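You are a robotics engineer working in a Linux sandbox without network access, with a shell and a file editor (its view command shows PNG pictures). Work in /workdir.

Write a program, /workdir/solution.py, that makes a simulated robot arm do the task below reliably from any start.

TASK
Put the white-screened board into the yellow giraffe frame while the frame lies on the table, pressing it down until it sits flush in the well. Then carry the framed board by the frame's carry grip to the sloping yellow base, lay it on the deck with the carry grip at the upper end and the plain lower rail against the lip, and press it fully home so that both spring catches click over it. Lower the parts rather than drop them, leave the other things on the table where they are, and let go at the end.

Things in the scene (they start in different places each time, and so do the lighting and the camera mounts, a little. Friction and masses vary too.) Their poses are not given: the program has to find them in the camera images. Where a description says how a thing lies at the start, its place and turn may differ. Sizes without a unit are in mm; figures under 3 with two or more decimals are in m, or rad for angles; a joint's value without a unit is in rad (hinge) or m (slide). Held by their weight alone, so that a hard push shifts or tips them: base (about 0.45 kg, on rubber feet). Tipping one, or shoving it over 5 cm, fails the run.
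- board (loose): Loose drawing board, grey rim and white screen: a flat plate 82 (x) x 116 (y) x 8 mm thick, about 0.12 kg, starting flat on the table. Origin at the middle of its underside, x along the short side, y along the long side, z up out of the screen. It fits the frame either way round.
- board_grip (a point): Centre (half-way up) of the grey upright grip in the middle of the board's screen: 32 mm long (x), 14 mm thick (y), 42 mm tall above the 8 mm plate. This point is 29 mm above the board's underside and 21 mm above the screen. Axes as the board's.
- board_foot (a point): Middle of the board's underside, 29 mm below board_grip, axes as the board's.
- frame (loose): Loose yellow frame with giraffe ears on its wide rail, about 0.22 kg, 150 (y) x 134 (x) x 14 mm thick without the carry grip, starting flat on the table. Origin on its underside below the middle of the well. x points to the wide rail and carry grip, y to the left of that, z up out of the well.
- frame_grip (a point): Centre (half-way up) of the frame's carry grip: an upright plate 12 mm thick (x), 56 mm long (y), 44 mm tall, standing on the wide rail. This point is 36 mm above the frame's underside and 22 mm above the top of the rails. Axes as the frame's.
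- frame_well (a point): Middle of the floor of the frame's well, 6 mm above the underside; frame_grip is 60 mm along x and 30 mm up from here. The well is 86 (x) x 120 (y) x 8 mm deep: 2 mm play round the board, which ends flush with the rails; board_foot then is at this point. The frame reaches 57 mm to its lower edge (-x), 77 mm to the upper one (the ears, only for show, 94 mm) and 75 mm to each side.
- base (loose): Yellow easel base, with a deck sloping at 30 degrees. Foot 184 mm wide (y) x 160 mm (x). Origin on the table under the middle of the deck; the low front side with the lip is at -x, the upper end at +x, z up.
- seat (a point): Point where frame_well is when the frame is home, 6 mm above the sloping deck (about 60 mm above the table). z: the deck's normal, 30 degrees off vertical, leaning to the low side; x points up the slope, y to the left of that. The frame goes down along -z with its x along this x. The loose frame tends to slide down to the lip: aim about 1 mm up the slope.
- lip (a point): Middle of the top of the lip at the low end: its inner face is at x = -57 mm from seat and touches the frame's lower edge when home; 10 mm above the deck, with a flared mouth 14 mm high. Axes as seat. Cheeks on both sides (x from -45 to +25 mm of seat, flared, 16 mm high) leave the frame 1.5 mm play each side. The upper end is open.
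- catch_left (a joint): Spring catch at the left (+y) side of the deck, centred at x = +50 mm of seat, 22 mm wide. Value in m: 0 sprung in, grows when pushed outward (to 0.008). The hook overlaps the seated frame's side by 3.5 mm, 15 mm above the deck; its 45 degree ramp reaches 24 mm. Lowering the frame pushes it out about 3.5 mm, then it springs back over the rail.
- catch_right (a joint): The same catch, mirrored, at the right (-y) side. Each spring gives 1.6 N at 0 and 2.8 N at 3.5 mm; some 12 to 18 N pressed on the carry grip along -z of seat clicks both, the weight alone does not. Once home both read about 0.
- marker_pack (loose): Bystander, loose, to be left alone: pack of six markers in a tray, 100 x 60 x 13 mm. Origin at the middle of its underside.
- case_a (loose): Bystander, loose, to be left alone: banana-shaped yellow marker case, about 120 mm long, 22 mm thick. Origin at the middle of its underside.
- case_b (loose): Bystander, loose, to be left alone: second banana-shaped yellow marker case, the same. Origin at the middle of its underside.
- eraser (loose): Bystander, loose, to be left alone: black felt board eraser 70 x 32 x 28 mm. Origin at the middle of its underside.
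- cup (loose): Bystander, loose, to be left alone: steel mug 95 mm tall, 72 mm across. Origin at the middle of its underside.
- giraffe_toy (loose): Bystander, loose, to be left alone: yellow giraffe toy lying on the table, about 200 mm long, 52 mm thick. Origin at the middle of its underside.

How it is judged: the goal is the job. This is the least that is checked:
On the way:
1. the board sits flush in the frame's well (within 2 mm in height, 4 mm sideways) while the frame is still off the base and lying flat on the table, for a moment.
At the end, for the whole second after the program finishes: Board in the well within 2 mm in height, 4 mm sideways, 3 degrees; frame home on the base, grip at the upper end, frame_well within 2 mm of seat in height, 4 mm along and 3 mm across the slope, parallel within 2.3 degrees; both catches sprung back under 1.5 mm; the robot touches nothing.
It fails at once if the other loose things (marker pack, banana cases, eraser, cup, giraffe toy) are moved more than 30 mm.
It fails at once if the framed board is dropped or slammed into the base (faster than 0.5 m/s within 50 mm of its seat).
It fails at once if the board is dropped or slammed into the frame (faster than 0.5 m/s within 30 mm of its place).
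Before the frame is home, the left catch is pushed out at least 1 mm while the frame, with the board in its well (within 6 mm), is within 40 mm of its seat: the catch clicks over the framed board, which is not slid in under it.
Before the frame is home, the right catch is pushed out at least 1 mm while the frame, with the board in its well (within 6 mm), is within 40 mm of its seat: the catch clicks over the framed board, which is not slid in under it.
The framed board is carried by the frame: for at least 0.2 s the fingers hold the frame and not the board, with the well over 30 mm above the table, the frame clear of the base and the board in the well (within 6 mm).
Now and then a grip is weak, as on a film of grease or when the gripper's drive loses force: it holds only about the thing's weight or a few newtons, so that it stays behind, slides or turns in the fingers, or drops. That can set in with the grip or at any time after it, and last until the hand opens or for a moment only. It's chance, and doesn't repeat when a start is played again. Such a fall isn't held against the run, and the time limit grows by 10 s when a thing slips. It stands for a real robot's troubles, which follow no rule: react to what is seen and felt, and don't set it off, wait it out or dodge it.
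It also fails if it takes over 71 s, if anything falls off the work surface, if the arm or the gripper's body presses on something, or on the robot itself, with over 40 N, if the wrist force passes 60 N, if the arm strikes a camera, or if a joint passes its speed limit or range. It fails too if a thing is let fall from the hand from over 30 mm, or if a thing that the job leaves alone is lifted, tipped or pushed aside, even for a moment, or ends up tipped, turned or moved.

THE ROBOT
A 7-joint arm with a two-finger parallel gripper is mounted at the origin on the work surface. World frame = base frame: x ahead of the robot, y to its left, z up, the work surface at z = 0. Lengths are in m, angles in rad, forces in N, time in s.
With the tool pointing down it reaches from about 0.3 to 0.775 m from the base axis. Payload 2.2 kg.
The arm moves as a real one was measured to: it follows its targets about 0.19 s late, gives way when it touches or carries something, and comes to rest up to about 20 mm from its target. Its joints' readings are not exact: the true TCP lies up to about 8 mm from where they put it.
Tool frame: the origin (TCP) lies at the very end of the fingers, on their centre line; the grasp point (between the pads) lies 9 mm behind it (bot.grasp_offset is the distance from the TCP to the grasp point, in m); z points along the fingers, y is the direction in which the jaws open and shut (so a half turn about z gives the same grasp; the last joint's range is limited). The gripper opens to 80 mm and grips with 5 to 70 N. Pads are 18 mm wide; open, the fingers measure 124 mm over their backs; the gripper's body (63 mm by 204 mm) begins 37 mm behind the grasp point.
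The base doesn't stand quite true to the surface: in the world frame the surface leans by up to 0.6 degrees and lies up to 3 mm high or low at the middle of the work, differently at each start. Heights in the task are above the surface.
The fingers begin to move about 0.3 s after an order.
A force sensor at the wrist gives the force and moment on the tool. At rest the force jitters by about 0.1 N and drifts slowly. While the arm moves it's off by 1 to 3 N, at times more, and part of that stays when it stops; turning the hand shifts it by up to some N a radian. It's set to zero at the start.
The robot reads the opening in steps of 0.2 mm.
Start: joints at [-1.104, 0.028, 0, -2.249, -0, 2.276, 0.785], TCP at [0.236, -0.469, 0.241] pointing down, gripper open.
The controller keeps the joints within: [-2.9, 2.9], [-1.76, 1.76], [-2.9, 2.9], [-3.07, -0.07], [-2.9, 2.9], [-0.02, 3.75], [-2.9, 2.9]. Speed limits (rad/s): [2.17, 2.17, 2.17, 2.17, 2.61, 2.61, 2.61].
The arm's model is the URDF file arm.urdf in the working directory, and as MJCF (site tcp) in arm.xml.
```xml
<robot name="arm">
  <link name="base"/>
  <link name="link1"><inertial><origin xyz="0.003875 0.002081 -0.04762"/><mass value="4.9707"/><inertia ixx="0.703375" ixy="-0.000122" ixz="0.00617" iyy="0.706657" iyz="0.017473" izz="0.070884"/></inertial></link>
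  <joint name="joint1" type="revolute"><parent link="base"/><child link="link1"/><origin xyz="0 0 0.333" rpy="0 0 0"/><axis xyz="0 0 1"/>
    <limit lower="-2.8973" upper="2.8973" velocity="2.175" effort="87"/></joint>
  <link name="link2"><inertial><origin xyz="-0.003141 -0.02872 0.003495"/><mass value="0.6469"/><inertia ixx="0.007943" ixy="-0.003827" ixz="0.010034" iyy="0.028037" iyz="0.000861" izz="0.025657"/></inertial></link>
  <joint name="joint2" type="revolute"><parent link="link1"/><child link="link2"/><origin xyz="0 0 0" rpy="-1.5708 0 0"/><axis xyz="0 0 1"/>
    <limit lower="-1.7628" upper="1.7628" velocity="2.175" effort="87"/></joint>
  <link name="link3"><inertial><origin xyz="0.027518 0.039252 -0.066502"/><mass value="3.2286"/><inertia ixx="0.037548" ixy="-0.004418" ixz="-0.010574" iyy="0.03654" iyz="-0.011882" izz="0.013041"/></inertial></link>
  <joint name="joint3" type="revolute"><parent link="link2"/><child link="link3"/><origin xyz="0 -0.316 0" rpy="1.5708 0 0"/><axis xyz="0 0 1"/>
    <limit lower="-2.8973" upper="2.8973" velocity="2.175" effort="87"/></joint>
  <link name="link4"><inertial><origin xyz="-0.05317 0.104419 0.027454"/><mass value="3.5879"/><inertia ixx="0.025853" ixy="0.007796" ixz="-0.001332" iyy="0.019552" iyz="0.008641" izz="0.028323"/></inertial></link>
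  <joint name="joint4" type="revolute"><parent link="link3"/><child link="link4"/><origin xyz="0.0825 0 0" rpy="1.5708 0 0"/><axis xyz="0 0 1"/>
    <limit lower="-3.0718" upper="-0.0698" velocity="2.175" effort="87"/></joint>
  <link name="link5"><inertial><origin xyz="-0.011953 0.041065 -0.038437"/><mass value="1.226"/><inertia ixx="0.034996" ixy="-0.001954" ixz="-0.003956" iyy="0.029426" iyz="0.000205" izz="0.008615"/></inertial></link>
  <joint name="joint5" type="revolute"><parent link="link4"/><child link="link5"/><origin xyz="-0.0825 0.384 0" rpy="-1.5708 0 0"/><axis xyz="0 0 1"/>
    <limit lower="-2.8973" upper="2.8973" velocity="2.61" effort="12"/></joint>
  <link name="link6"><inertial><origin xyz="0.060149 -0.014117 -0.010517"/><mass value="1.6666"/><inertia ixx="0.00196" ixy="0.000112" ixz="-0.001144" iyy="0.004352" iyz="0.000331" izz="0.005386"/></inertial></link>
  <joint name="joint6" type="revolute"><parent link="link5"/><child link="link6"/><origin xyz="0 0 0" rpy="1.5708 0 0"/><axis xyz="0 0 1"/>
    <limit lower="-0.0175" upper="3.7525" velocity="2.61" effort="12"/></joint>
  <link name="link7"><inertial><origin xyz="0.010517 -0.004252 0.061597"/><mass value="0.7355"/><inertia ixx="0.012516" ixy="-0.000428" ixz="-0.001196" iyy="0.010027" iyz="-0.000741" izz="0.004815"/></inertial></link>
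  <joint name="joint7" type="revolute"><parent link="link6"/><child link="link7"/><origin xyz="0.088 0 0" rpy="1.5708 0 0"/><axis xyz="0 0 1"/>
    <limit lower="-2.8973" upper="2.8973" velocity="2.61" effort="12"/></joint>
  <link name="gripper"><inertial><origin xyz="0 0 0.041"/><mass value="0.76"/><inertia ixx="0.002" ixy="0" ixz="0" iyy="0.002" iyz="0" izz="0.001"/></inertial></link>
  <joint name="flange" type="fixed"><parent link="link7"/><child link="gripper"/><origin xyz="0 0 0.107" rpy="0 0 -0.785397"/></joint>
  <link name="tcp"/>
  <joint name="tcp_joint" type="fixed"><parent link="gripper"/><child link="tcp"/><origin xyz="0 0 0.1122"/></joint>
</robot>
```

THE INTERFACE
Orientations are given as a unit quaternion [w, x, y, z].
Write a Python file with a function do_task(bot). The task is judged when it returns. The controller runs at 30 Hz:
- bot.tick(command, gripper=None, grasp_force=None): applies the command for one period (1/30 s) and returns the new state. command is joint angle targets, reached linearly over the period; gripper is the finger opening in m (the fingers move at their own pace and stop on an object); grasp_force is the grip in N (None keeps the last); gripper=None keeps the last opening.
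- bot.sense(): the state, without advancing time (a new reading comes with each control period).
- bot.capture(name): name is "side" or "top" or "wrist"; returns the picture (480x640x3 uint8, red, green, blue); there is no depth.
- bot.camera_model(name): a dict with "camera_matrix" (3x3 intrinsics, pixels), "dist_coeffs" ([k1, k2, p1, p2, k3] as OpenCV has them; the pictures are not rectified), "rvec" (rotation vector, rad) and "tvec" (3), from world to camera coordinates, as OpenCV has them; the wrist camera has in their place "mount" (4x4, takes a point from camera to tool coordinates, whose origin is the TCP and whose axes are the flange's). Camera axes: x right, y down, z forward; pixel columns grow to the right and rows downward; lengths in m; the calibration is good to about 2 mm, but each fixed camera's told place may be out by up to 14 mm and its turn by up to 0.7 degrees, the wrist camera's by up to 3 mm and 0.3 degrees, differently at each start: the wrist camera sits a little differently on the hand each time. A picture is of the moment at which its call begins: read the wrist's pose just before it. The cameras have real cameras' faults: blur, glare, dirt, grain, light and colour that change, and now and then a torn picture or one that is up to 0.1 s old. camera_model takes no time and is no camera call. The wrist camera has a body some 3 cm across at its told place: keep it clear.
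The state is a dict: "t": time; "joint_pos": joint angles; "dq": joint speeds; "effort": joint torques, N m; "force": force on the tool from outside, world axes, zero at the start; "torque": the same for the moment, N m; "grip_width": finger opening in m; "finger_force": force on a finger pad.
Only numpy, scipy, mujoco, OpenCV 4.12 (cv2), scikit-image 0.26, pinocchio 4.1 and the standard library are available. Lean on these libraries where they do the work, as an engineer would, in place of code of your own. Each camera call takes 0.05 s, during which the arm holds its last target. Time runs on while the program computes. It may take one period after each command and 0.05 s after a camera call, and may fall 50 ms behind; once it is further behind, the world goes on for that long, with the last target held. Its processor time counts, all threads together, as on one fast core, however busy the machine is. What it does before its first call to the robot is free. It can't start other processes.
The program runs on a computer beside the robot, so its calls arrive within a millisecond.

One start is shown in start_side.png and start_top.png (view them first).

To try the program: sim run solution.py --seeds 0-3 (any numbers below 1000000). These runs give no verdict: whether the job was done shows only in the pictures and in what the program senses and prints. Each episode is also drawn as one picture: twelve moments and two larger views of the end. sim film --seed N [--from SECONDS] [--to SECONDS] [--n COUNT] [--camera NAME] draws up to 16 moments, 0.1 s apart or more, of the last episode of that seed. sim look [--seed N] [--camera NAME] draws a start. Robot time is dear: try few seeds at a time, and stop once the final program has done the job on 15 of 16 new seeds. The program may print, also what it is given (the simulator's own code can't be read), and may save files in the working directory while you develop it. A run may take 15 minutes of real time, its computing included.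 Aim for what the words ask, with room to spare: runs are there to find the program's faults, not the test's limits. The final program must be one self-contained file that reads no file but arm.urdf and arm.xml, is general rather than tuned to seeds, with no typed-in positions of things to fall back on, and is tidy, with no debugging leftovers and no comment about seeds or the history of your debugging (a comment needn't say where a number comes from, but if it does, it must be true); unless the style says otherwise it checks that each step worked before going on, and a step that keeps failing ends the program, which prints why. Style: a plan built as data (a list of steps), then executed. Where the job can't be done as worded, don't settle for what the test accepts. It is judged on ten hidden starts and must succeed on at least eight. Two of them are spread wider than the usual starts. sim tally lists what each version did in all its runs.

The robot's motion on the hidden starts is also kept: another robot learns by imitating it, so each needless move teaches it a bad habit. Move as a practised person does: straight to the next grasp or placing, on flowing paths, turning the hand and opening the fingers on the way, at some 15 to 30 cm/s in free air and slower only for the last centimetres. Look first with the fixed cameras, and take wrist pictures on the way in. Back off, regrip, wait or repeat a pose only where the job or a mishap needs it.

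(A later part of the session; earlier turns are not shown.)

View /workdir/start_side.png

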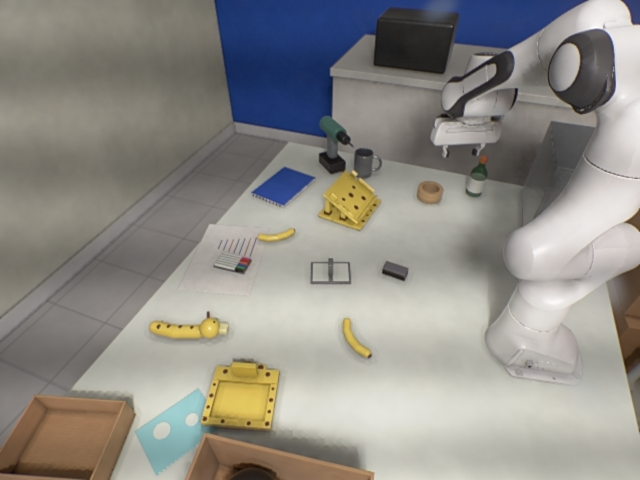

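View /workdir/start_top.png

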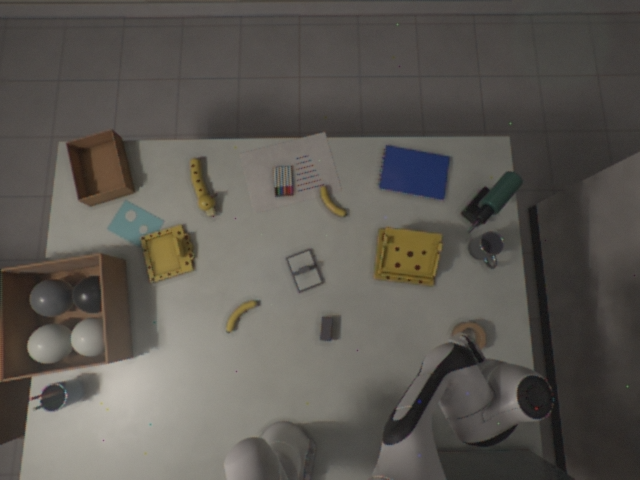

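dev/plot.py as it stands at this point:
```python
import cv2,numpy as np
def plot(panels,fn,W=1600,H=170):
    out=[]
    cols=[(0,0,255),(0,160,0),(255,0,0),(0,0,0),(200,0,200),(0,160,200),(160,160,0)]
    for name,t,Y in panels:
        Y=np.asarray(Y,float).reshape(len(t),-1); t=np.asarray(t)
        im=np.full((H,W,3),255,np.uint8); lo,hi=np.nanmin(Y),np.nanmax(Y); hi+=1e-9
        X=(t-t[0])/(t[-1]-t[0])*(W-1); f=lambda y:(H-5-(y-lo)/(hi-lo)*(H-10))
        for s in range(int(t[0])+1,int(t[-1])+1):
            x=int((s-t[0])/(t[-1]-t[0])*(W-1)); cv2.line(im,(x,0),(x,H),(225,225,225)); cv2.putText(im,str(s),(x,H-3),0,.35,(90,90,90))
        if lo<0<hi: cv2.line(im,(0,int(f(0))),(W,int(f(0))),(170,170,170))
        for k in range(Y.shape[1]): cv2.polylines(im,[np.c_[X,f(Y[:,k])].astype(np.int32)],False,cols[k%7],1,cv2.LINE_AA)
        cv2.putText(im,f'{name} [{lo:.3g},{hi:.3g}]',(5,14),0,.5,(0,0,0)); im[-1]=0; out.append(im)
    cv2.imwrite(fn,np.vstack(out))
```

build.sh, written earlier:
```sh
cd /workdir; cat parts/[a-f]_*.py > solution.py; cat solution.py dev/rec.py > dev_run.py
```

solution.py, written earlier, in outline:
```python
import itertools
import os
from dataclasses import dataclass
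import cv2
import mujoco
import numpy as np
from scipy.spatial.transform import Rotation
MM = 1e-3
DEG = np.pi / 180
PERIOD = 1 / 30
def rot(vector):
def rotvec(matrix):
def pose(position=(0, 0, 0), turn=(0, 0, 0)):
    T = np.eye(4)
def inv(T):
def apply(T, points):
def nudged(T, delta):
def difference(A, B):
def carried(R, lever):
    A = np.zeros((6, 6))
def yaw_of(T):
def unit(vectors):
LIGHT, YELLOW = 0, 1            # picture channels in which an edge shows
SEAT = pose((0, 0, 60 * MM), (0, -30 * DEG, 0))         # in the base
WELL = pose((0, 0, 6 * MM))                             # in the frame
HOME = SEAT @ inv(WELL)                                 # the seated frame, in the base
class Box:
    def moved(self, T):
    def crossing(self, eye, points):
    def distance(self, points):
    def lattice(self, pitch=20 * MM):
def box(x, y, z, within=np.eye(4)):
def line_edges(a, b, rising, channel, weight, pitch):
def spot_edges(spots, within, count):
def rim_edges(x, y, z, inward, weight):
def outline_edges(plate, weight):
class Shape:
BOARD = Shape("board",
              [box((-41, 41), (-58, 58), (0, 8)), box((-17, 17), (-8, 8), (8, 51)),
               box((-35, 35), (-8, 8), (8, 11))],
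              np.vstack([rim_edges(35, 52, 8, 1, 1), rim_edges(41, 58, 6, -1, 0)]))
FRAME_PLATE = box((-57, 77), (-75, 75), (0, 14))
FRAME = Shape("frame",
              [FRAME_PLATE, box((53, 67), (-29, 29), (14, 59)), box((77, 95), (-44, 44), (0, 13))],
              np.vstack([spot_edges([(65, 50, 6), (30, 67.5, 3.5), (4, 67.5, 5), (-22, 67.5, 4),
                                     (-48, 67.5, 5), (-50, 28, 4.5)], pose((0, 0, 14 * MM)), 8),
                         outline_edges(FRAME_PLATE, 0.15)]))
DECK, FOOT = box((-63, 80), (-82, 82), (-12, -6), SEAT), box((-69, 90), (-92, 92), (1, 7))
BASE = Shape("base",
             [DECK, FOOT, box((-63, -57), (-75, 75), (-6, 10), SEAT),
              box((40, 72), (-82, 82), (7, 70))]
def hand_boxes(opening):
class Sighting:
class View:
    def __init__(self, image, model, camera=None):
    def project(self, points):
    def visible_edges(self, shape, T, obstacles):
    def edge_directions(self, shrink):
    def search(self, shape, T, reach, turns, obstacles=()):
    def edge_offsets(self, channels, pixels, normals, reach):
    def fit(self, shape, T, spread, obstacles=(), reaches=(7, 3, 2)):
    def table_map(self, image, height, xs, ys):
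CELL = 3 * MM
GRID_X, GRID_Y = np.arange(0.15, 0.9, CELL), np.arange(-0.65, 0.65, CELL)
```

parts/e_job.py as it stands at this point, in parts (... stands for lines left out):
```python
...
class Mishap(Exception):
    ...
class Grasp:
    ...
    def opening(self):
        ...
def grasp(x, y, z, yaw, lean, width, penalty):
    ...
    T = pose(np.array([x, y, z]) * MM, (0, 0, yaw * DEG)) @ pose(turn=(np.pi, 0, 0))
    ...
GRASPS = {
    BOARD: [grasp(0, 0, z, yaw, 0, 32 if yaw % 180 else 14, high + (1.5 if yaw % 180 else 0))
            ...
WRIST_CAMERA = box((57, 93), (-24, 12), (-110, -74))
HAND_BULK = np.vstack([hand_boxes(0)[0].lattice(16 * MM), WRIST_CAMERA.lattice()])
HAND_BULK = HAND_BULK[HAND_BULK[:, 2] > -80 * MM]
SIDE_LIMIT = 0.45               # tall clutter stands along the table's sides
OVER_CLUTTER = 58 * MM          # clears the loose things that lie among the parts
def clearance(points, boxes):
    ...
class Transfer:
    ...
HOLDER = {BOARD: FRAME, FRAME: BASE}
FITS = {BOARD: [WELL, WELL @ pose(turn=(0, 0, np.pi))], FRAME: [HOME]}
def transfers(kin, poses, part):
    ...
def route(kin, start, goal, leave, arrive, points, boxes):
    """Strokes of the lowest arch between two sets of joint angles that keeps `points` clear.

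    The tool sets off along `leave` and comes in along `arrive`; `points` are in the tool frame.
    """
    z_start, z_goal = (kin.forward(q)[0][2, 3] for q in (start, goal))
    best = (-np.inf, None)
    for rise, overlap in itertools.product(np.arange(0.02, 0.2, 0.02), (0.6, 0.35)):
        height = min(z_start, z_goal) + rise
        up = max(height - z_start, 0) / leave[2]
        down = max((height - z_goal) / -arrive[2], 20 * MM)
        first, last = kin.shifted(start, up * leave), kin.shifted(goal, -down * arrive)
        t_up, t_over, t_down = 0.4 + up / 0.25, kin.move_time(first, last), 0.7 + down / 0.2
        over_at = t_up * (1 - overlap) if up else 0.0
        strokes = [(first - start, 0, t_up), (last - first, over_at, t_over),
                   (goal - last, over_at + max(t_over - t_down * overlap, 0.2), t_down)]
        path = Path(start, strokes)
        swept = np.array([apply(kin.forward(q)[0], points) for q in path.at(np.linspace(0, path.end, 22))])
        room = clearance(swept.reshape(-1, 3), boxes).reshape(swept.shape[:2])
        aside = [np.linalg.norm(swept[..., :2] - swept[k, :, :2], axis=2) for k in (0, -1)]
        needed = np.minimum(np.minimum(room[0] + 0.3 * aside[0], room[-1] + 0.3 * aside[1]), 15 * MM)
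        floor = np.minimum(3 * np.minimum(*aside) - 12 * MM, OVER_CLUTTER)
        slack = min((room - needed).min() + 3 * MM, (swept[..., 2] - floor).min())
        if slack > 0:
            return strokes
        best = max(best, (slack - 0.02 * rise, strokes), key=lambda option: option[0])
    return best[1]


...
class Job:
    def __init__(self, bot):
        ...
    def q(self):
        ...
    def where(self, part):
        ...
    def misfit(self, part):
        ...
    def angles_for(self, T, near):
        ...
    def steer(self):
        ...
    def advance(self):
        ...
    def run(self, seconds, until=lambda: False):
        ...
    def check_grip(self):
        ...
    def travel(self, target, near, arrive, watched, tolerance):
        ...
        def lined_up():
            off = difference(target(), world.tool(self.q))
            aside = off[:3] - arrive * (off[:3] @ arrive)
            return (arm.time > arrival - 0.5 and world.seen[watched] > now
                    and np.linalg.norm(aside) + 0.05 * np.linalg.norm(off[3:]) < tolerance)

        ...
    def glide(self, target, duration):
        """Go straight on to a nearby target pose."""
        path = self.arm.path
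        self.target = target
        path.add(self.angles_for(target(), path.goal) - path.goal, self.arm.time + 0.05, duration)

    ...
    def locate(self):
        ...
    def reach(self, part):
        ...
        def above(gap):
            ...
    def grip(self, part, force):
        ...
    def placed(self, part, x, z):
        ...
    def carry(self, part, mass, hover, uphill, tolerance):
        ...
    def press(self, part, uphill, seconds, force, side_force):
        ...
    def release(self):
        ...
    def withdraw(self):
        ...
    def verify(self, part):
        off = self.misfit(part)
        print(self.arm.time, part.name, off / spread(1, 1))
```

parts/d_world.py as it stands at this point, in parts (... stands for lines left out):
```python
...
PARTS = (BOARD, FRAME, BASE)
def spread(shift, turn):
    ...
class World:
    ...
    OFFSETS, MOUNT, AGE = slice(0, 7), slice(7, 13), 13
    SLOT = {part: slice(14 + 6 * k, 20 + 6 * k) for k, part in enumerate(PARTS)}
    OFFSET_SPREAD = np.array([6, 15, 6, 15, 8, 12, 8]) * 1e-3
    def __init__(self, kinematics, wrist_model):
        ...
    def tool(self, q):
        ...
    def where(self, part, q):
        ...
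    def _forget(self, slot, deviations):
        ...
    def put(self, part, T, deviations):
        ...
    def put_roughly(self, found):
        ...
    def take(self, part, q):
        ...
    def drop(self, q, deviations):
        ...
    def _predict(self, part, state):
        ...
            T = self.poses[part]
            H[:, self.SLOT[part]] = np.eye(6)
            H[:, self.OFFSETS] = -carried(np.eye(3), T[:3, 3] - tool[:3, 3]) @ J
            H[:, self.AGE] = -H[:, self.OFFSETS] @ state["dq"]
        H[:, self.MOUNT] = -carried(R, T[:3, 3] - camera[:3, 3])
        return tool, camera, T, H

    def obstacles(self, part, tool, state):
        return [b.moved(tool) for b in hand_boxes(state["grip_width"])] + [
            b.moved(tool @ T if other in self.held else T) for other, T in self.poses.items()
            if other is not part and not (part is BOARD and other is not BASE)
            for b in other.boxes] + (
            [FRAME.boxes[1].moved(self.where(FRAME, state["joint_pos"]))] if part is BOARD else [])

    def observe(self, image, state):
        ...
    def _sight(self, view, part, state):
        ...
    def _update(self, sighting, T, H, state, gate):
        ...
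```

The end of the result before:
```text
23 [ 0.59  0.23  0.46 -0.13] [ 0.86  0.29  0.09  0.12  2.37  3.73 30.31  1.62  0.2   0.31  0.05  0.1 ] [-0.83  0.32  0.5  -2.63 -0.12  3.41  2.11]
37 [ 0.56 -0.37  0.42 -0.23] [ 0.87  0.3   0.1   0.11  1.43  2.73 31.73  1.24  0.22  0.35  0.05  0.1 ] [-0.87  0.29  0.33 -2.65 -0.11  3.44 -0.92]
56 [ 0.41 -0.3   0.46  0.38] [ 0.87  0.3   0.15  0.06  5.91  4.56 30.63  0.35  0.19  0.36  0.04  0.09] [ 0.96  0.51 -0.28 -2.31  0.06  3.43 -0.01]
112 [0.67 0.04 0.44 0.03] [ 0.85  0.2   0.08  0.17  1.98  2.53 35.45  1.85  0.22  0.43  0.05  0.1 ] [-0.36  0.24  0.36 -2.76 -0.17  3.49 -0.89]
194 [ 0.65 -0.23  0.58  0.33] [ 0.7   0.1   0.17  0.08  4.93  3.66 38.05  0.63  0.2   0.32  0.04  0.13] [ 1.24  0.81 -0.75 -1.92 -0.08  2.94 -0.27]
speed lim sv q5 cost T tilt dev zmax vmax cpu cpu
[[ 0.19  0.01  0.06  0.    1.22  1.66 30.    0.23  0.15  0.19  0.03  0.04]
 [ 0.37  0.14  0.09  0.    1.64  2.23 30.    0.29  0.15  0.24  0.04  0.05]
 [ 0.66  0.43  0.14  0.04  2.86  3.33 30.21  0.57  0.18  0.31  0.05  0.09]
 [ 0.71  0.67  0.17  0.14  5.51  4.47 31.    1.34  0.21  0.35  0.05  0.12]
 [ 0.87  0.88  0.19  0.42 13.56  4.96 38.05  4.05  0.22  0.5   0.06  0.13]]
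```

```bash
cd /workdir; python - <<'E'
p='parts/e_job.py';s=open(p).read()
s=s.replace('''        if slack > 0:
            return strokes
        best = max(best, (slack - 0.02 * rise, strokes), key=lambda option: option[0])
    return best[1]
''','''        best = max(best, (slack, path), key=lambda option: option[0])
        if slack > 0:
            break
    path = best[1]
    speeds = np.abs(np.diff(path.at(np.arange(0, path.end, PERIOD)), axis=0)) / PERIOD / kin.SPEED
    slower = max(1.0, speeds.max() / 0.7)
    return [(change, at * slower, duration * slower) for change, at, duration in path.strokes]
''')
s=s.replace('''        self.target = target
        path.add(self.angles_for(target(), path.goal) - path.goal, self.arm.time + 0.05, duration)
''','''        self.target, T = target, self.world.tool(path.goal)
        change, span = difference(target(), T), duration / 2.2
        for k in range(3):
            q = self.angles_for(nudged(T, change * (k + 1) / 3), path.goal)
            path.add(q - path.goal, self.arm.time + 0.1 + 0.6 * span * k, span)
''')
open(p,'w').write(s)
E
sh dev/build.sh; sim run dev_run.py --seeds 2
```

```text
seed 2: stopped at 19.24 s: the program stopped with an error, or used up its computing time (19.24 s, 0.53 s of it while the program computed)
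  peaks (forces smoothed over 0.04 s; joint_speed as a share of its limit): {'wrist_N': 9.22, 'joint_speed': 0.78}
  printed:
    Traceback (most recent call last):
      File "/workdir/dev_run.py", line 1083, in do_task
        pickle.dump(L, open(f'/workdir/data/run_{tag}.pk', 'wb'))
        ~~~~~~~~~~~^^^^^^^^^^^^^^^^^^^^^^^^^^^^^^^^^^^^^^^^^^^^^^
    OSError: [Errno 27] File too large
    0.0 locate
    0.0 reach
    5.21 grip
    5.81 carry
    8.14 press
    9.56 verify
    9.5583 board [-0.01542524 -0.03098067  0.27004289 -0.08905195 -0.16567898 -0.01561422]
    9.56 release
    10.06 reach
    12.41 verify
    12.4083 board [ 0.07309979 -0.19579041  0.37355897 -0.53786215 -0.38203418  0.0346552 ]
    12.41 grip
    13.04 carry
    could not line up with the base
    log f0751
seed 2 drawn, picture: /workdir/pics/film_14_2.png
1 run
```

View /workdir/pics/film_14_2.png

```bash
cd /workdir; ls -la data | grep -v ' s[0-9]'; df -h . | tail -1; wc -l solution.py
```

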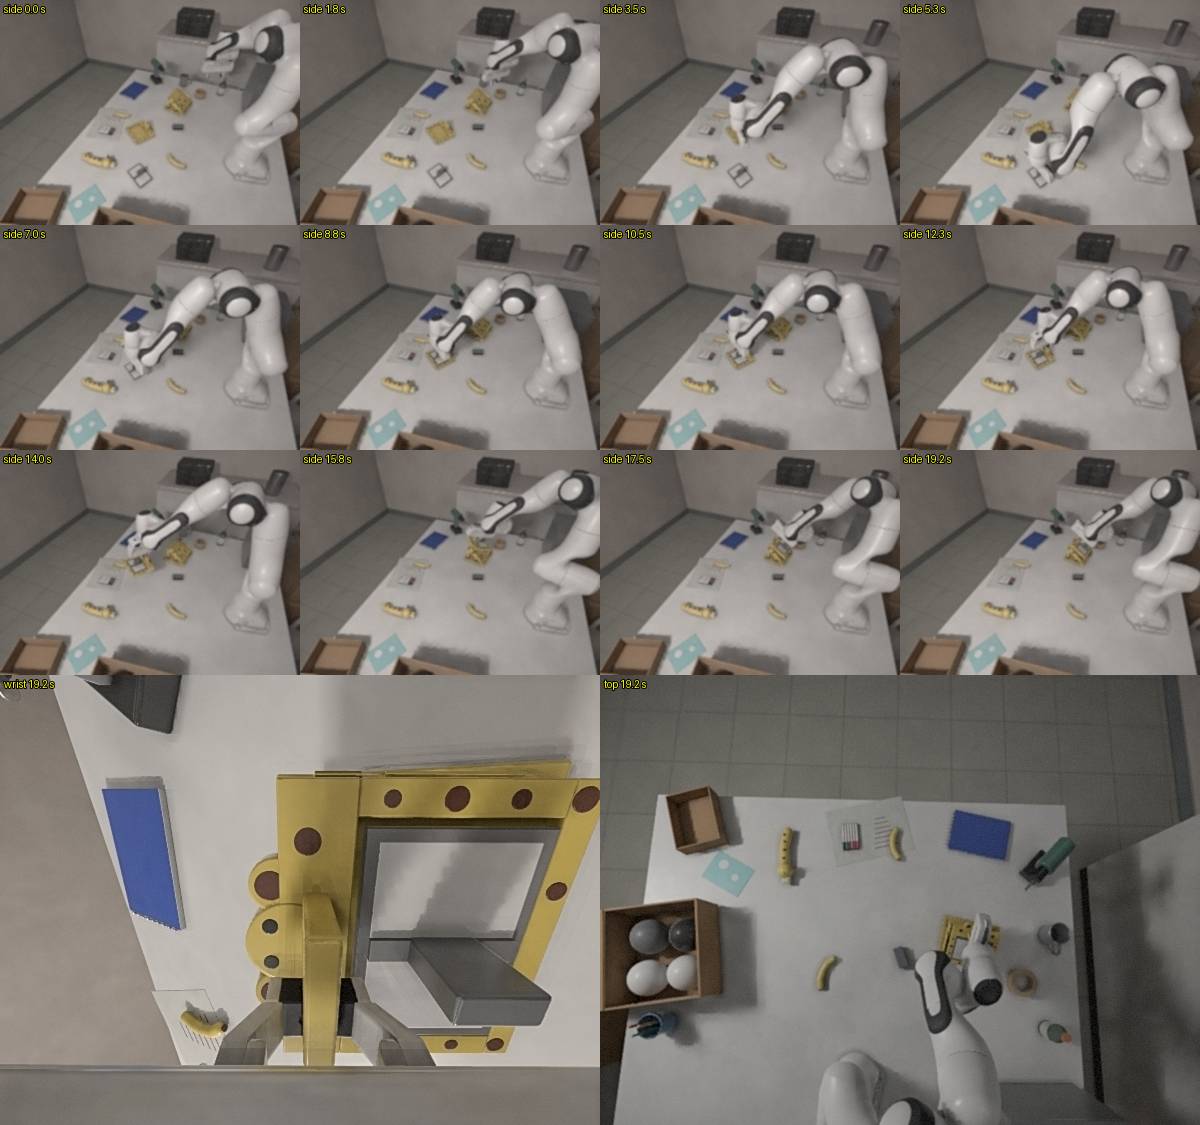

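```text
total 177792
drwxr-xr-x 2 agent agent     4096 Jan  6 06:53 .
drwxr-xr-x 6 agent agent     4096 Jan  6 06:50 ..
-rw-r--r-- 1 agent agent    23133 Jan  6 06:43 S.pk
-rw-r--r-- 1 agent agent 67108864 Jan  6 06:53 run_f0751.pk
-rw-r--r-- 1 agent agent 15333471 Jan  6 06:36 survey.pk
/dev/vda        252G  2.2G   79G   3% /
1047 solution.py
```

```bash
cd /workdir; rm data/run_*; python - <<'E'
p='dev/rec.py';s=open(p).read()
s=s.replace("    pickle.dump(L,","    for k in range(0, len(L['pics']), 50): np.save(f'/workdir/data/im_{tag}_{k//50}.npy', np.array([p.pop('im') for p in L['pics'][k:k+50]]))\n    pickle.dump(L,")
open(p,'w').write(s)
p='parts/d_world.py';s=open(p).read()
s=s.replace('''    def obstacles(self''','''    def doubt(self, part, state):
        """How well a lying part's place is known from the camera's present place, in m."""
        H = self._predict(part, state)[3][:3, :].copy()
        H[:, self.AGE] = 0
        return np.sqrt(np.diag(H @ self.cov @ H.T).max())

    def obstacles(self''')
open(p,'w').write(s)
p='parts/e_job.py';s=open(p).read()
s=s.replace("world.seen[watched] > now","world.doubt(watched, arm.state) < 2.5 * MM")
s=s.replace("print(self.arm.time, part.name, off / spread(1, 1))","print(round(self.arm.time,2), part.name, np.round(off / spread(1, 1),2), round(self.world.seen[BASE],1), round(self.world.doubt(BASE,self.arm.state)/MM,2))")
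open(p,'w').write(s)
E
sh dev/build.sh; sim run dev_run.py --seeds 1-3
cat > dev/show.py <<'E'
import sys,pickle,glob,time; sys.path.insert(0,'/workdir')
from solution import *
from plot import plot
np.set_printoptions(precision=2,suppress=True,linewidth=190)
N={p.name:p for p in PARTS}; kin=Kinematics()
def br(im): return np.ascontiguousarray((255*np.clip(im/np.percentile(im,99),0,1)**.7).astype('uint8')[...,::-1])
def load(tag,images=True):
    L=pickle.load(open(f'/workdir/data/run_{tag}.pk','rb'))
    if images:
      for k in range(0,len(L['pics']),50):
        for p,im in zip(L['pics'][k:k+50],np.load(f'/workdir/data/im_{tag}_{k//50}.npy',mmap_mode='r')): p['im']=im
    return L
def world_at(L,p):
    w=World(kin,L['models']['wrist']); w.offsets,w.mount,w.age=p['off'],p['mount'],p['age']; w.poses={N[k]:v for k,v in p['poses'].items()}; w.held={N[k] for k in p['held']}; return w
def overlay(L,p):
    im=br(np.array(p['im']))
    if 'poses' in p:
        w=world_at(L,p)
        for part in PARTS:
            tool,cam,T,H=w._predict(part,p['state']); v=View(np.array(p['im']),w.model,cam)
            e,n=v.visible_edges(part,T,w.obstacles(part,tool,p['state'])); e=e[e[:,10]>0]
            col=(0,200,0) if p['seen'][part.name]==p['state']['t'] else (0,0,255)
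            if len(e):
              for u in v.project(apply(T,e[:,:3]))[0]: cv2.circle(im,tuple(int(a) for a in u*16),20,col,-1,cv2.LINE_AA,4)
    cv2.putText(im,f"{p['t']:.2f} age {p.get('age',0):.3f}",(5,470),0,.7,(255,0,0),2); return im
def traces(L,t0=0,t1=99):
    T=[k for k in L['ticks'] if t0<=k['t']<=t1]; g=lambda k:np.array([x[k] for x in T]); t=g('t')
    P=np.array([kin.forward(q)[0][:3,3] for q in g('joint_pos')])
    plot([('err mm',t,g('err')[:,:3]*1e3),('err deg',t,g('err')[:,3:]/DEG),('force',t,g('force')),('push',t,g('push')),('speed',t,np.linalg.norm(np.gradient(P,t,axis=0),axis=1)),('z',t,P[:,2]),('dq',t,g('dq')),('width,ff',t,np.c_[g('grip_width')*1e3,g('finger_force')]),('bias',t,g('bias'))],'/workdir/m2.png',H=140)
if __name__=='__main__':
    L=load(sys.argv[1]); t0,t1=(float(a) for a in sys.argv[2:4]); n=int(sys.argv[4]) if len(sys.argv)>4 else 9
    ps=[p for p in L['pics'] if t0<=p['t']<=t1]; ims=[overlay(L,ps[int(round(i))]) for i in np.linspace(0,len(ps)-1,n)]
    cv2.imwrite('/workdir/m.png',np.vstack([np.hstack(ims[k:k+3]) for k in range(0,n,3)])); traces(L,*([t0,t1] if len(sys.argv)>5 else []))
    print('cpu',np.percentile([p['cpu'] for p in L['pics'] if 'cpu' in p],(50,90,100))*1e3,'off',L['pics'][-1]['off']*1e3, difference(L['pics'][-1]['mount'],L['models']['wrist']['mount'])*1e3)
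E
```

```text
seed 1: ran (19.28 s, 0.67 s of it while the program computed)
  peaks (forces smoothed over 0.04 s; joint_speed as a share of its limit): {'wrist_N': 8.95, 'joint_speed': 0.77}
  printed:
    0.0 locate
    0.0 reach
    4.32 grip
    4.95 carry
    7.38 press
    8.85 verify
    8.85 board [-0.39 -0.3   0.47  0.07 -0.05 -0.06] -inf 6.98
    8.85 release
    9.3 reach
    11.58 verify
    11.58 board [-0.44 -0.2   0.52 -0.42  0.24 -0.16] -inf 6.48
    11.58 grip
    12.18 carry
    could not line up with the base
    log 08a7a
seed 2: ran (20.72 s, 0.67 s of it while the program computed)
  peaks (forces smoothed over 0.04 s; joint_speed as a share of its limit): {'wrist_N': 9.21, 'joint_speed': 0.78}
  printed:
    0.0 locate
    0.0 reach
    5.27 grip
    5.87 carry
    8.37 press
    9.77 verify
    9.77 board [ 0.79  0.28  0.35  0.06 -0.12 -0.  ] 1.6 2.62
    9.77 release
    10.22 reach
    12.64 verify
    12.64 board [ 0.79  0.18  0.41 -0.49 -0.31  0.03] 1.6 2.1
    12.64 grip
    13.22 carry
    could not line up with the base
    log f0751
seed 3: ran (14.39 s, 0.72 s of it while the program computed)
  peaks (forces smoothed over 0.04 s; joint_speed as a share of its limit): {'wrist_N': 8.46, 'joint_speed': 0.73}
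  printed:
    0.0 locate
    0.0 reach
    4.15 grip
    4.73 carry
    7.82 press
    9.23 verify
    9.23 board [ 0.2   0.38  0.17  0.01  0.16 -0.03] -inf 7.03
    9.23 release
    9.73 reach
    11.91 verify
    11.91 board [-0.11  0.32  0.33 -0.26  0.51 -0.11] -inf 6.48
    11.91 grip
    12.49 carry
    the frame slipped in the fingers
    log 0637d
seed 1 drawn, picture: /workdir/pics/film_17_1.png
seed 2 drawn, picture: /workdir/pics/film_17_2.png
seed 3 drawn, picture: /workdir/pics/film_17_3.png
3 run
```

```bash
cd /workdir; python dev/show.py 0637d 11.9 15 9; cp m.png m3.png; cp m2.png m4.png; python dev/show.py 08a7a 12.5 17 12
```

View /workdir/m.png

View /workdir/m3.png

View /workdir/m4.png

```text
cpu [11.74 16.01 23.96] off [-12.22 -11.81  -2.55 -28.26   2.42  -3.45  -2.29] [-1.4  -1.16 -0.52 -3.98  3.93 -0.45]
cpu [10.84 15.13 18.65] off [  5.42  10.25   1.93   2.94  10.18 -16.8  -15.65] [ 0.78  0.93 -1.3  -3.64  7.05 -3.21]
```

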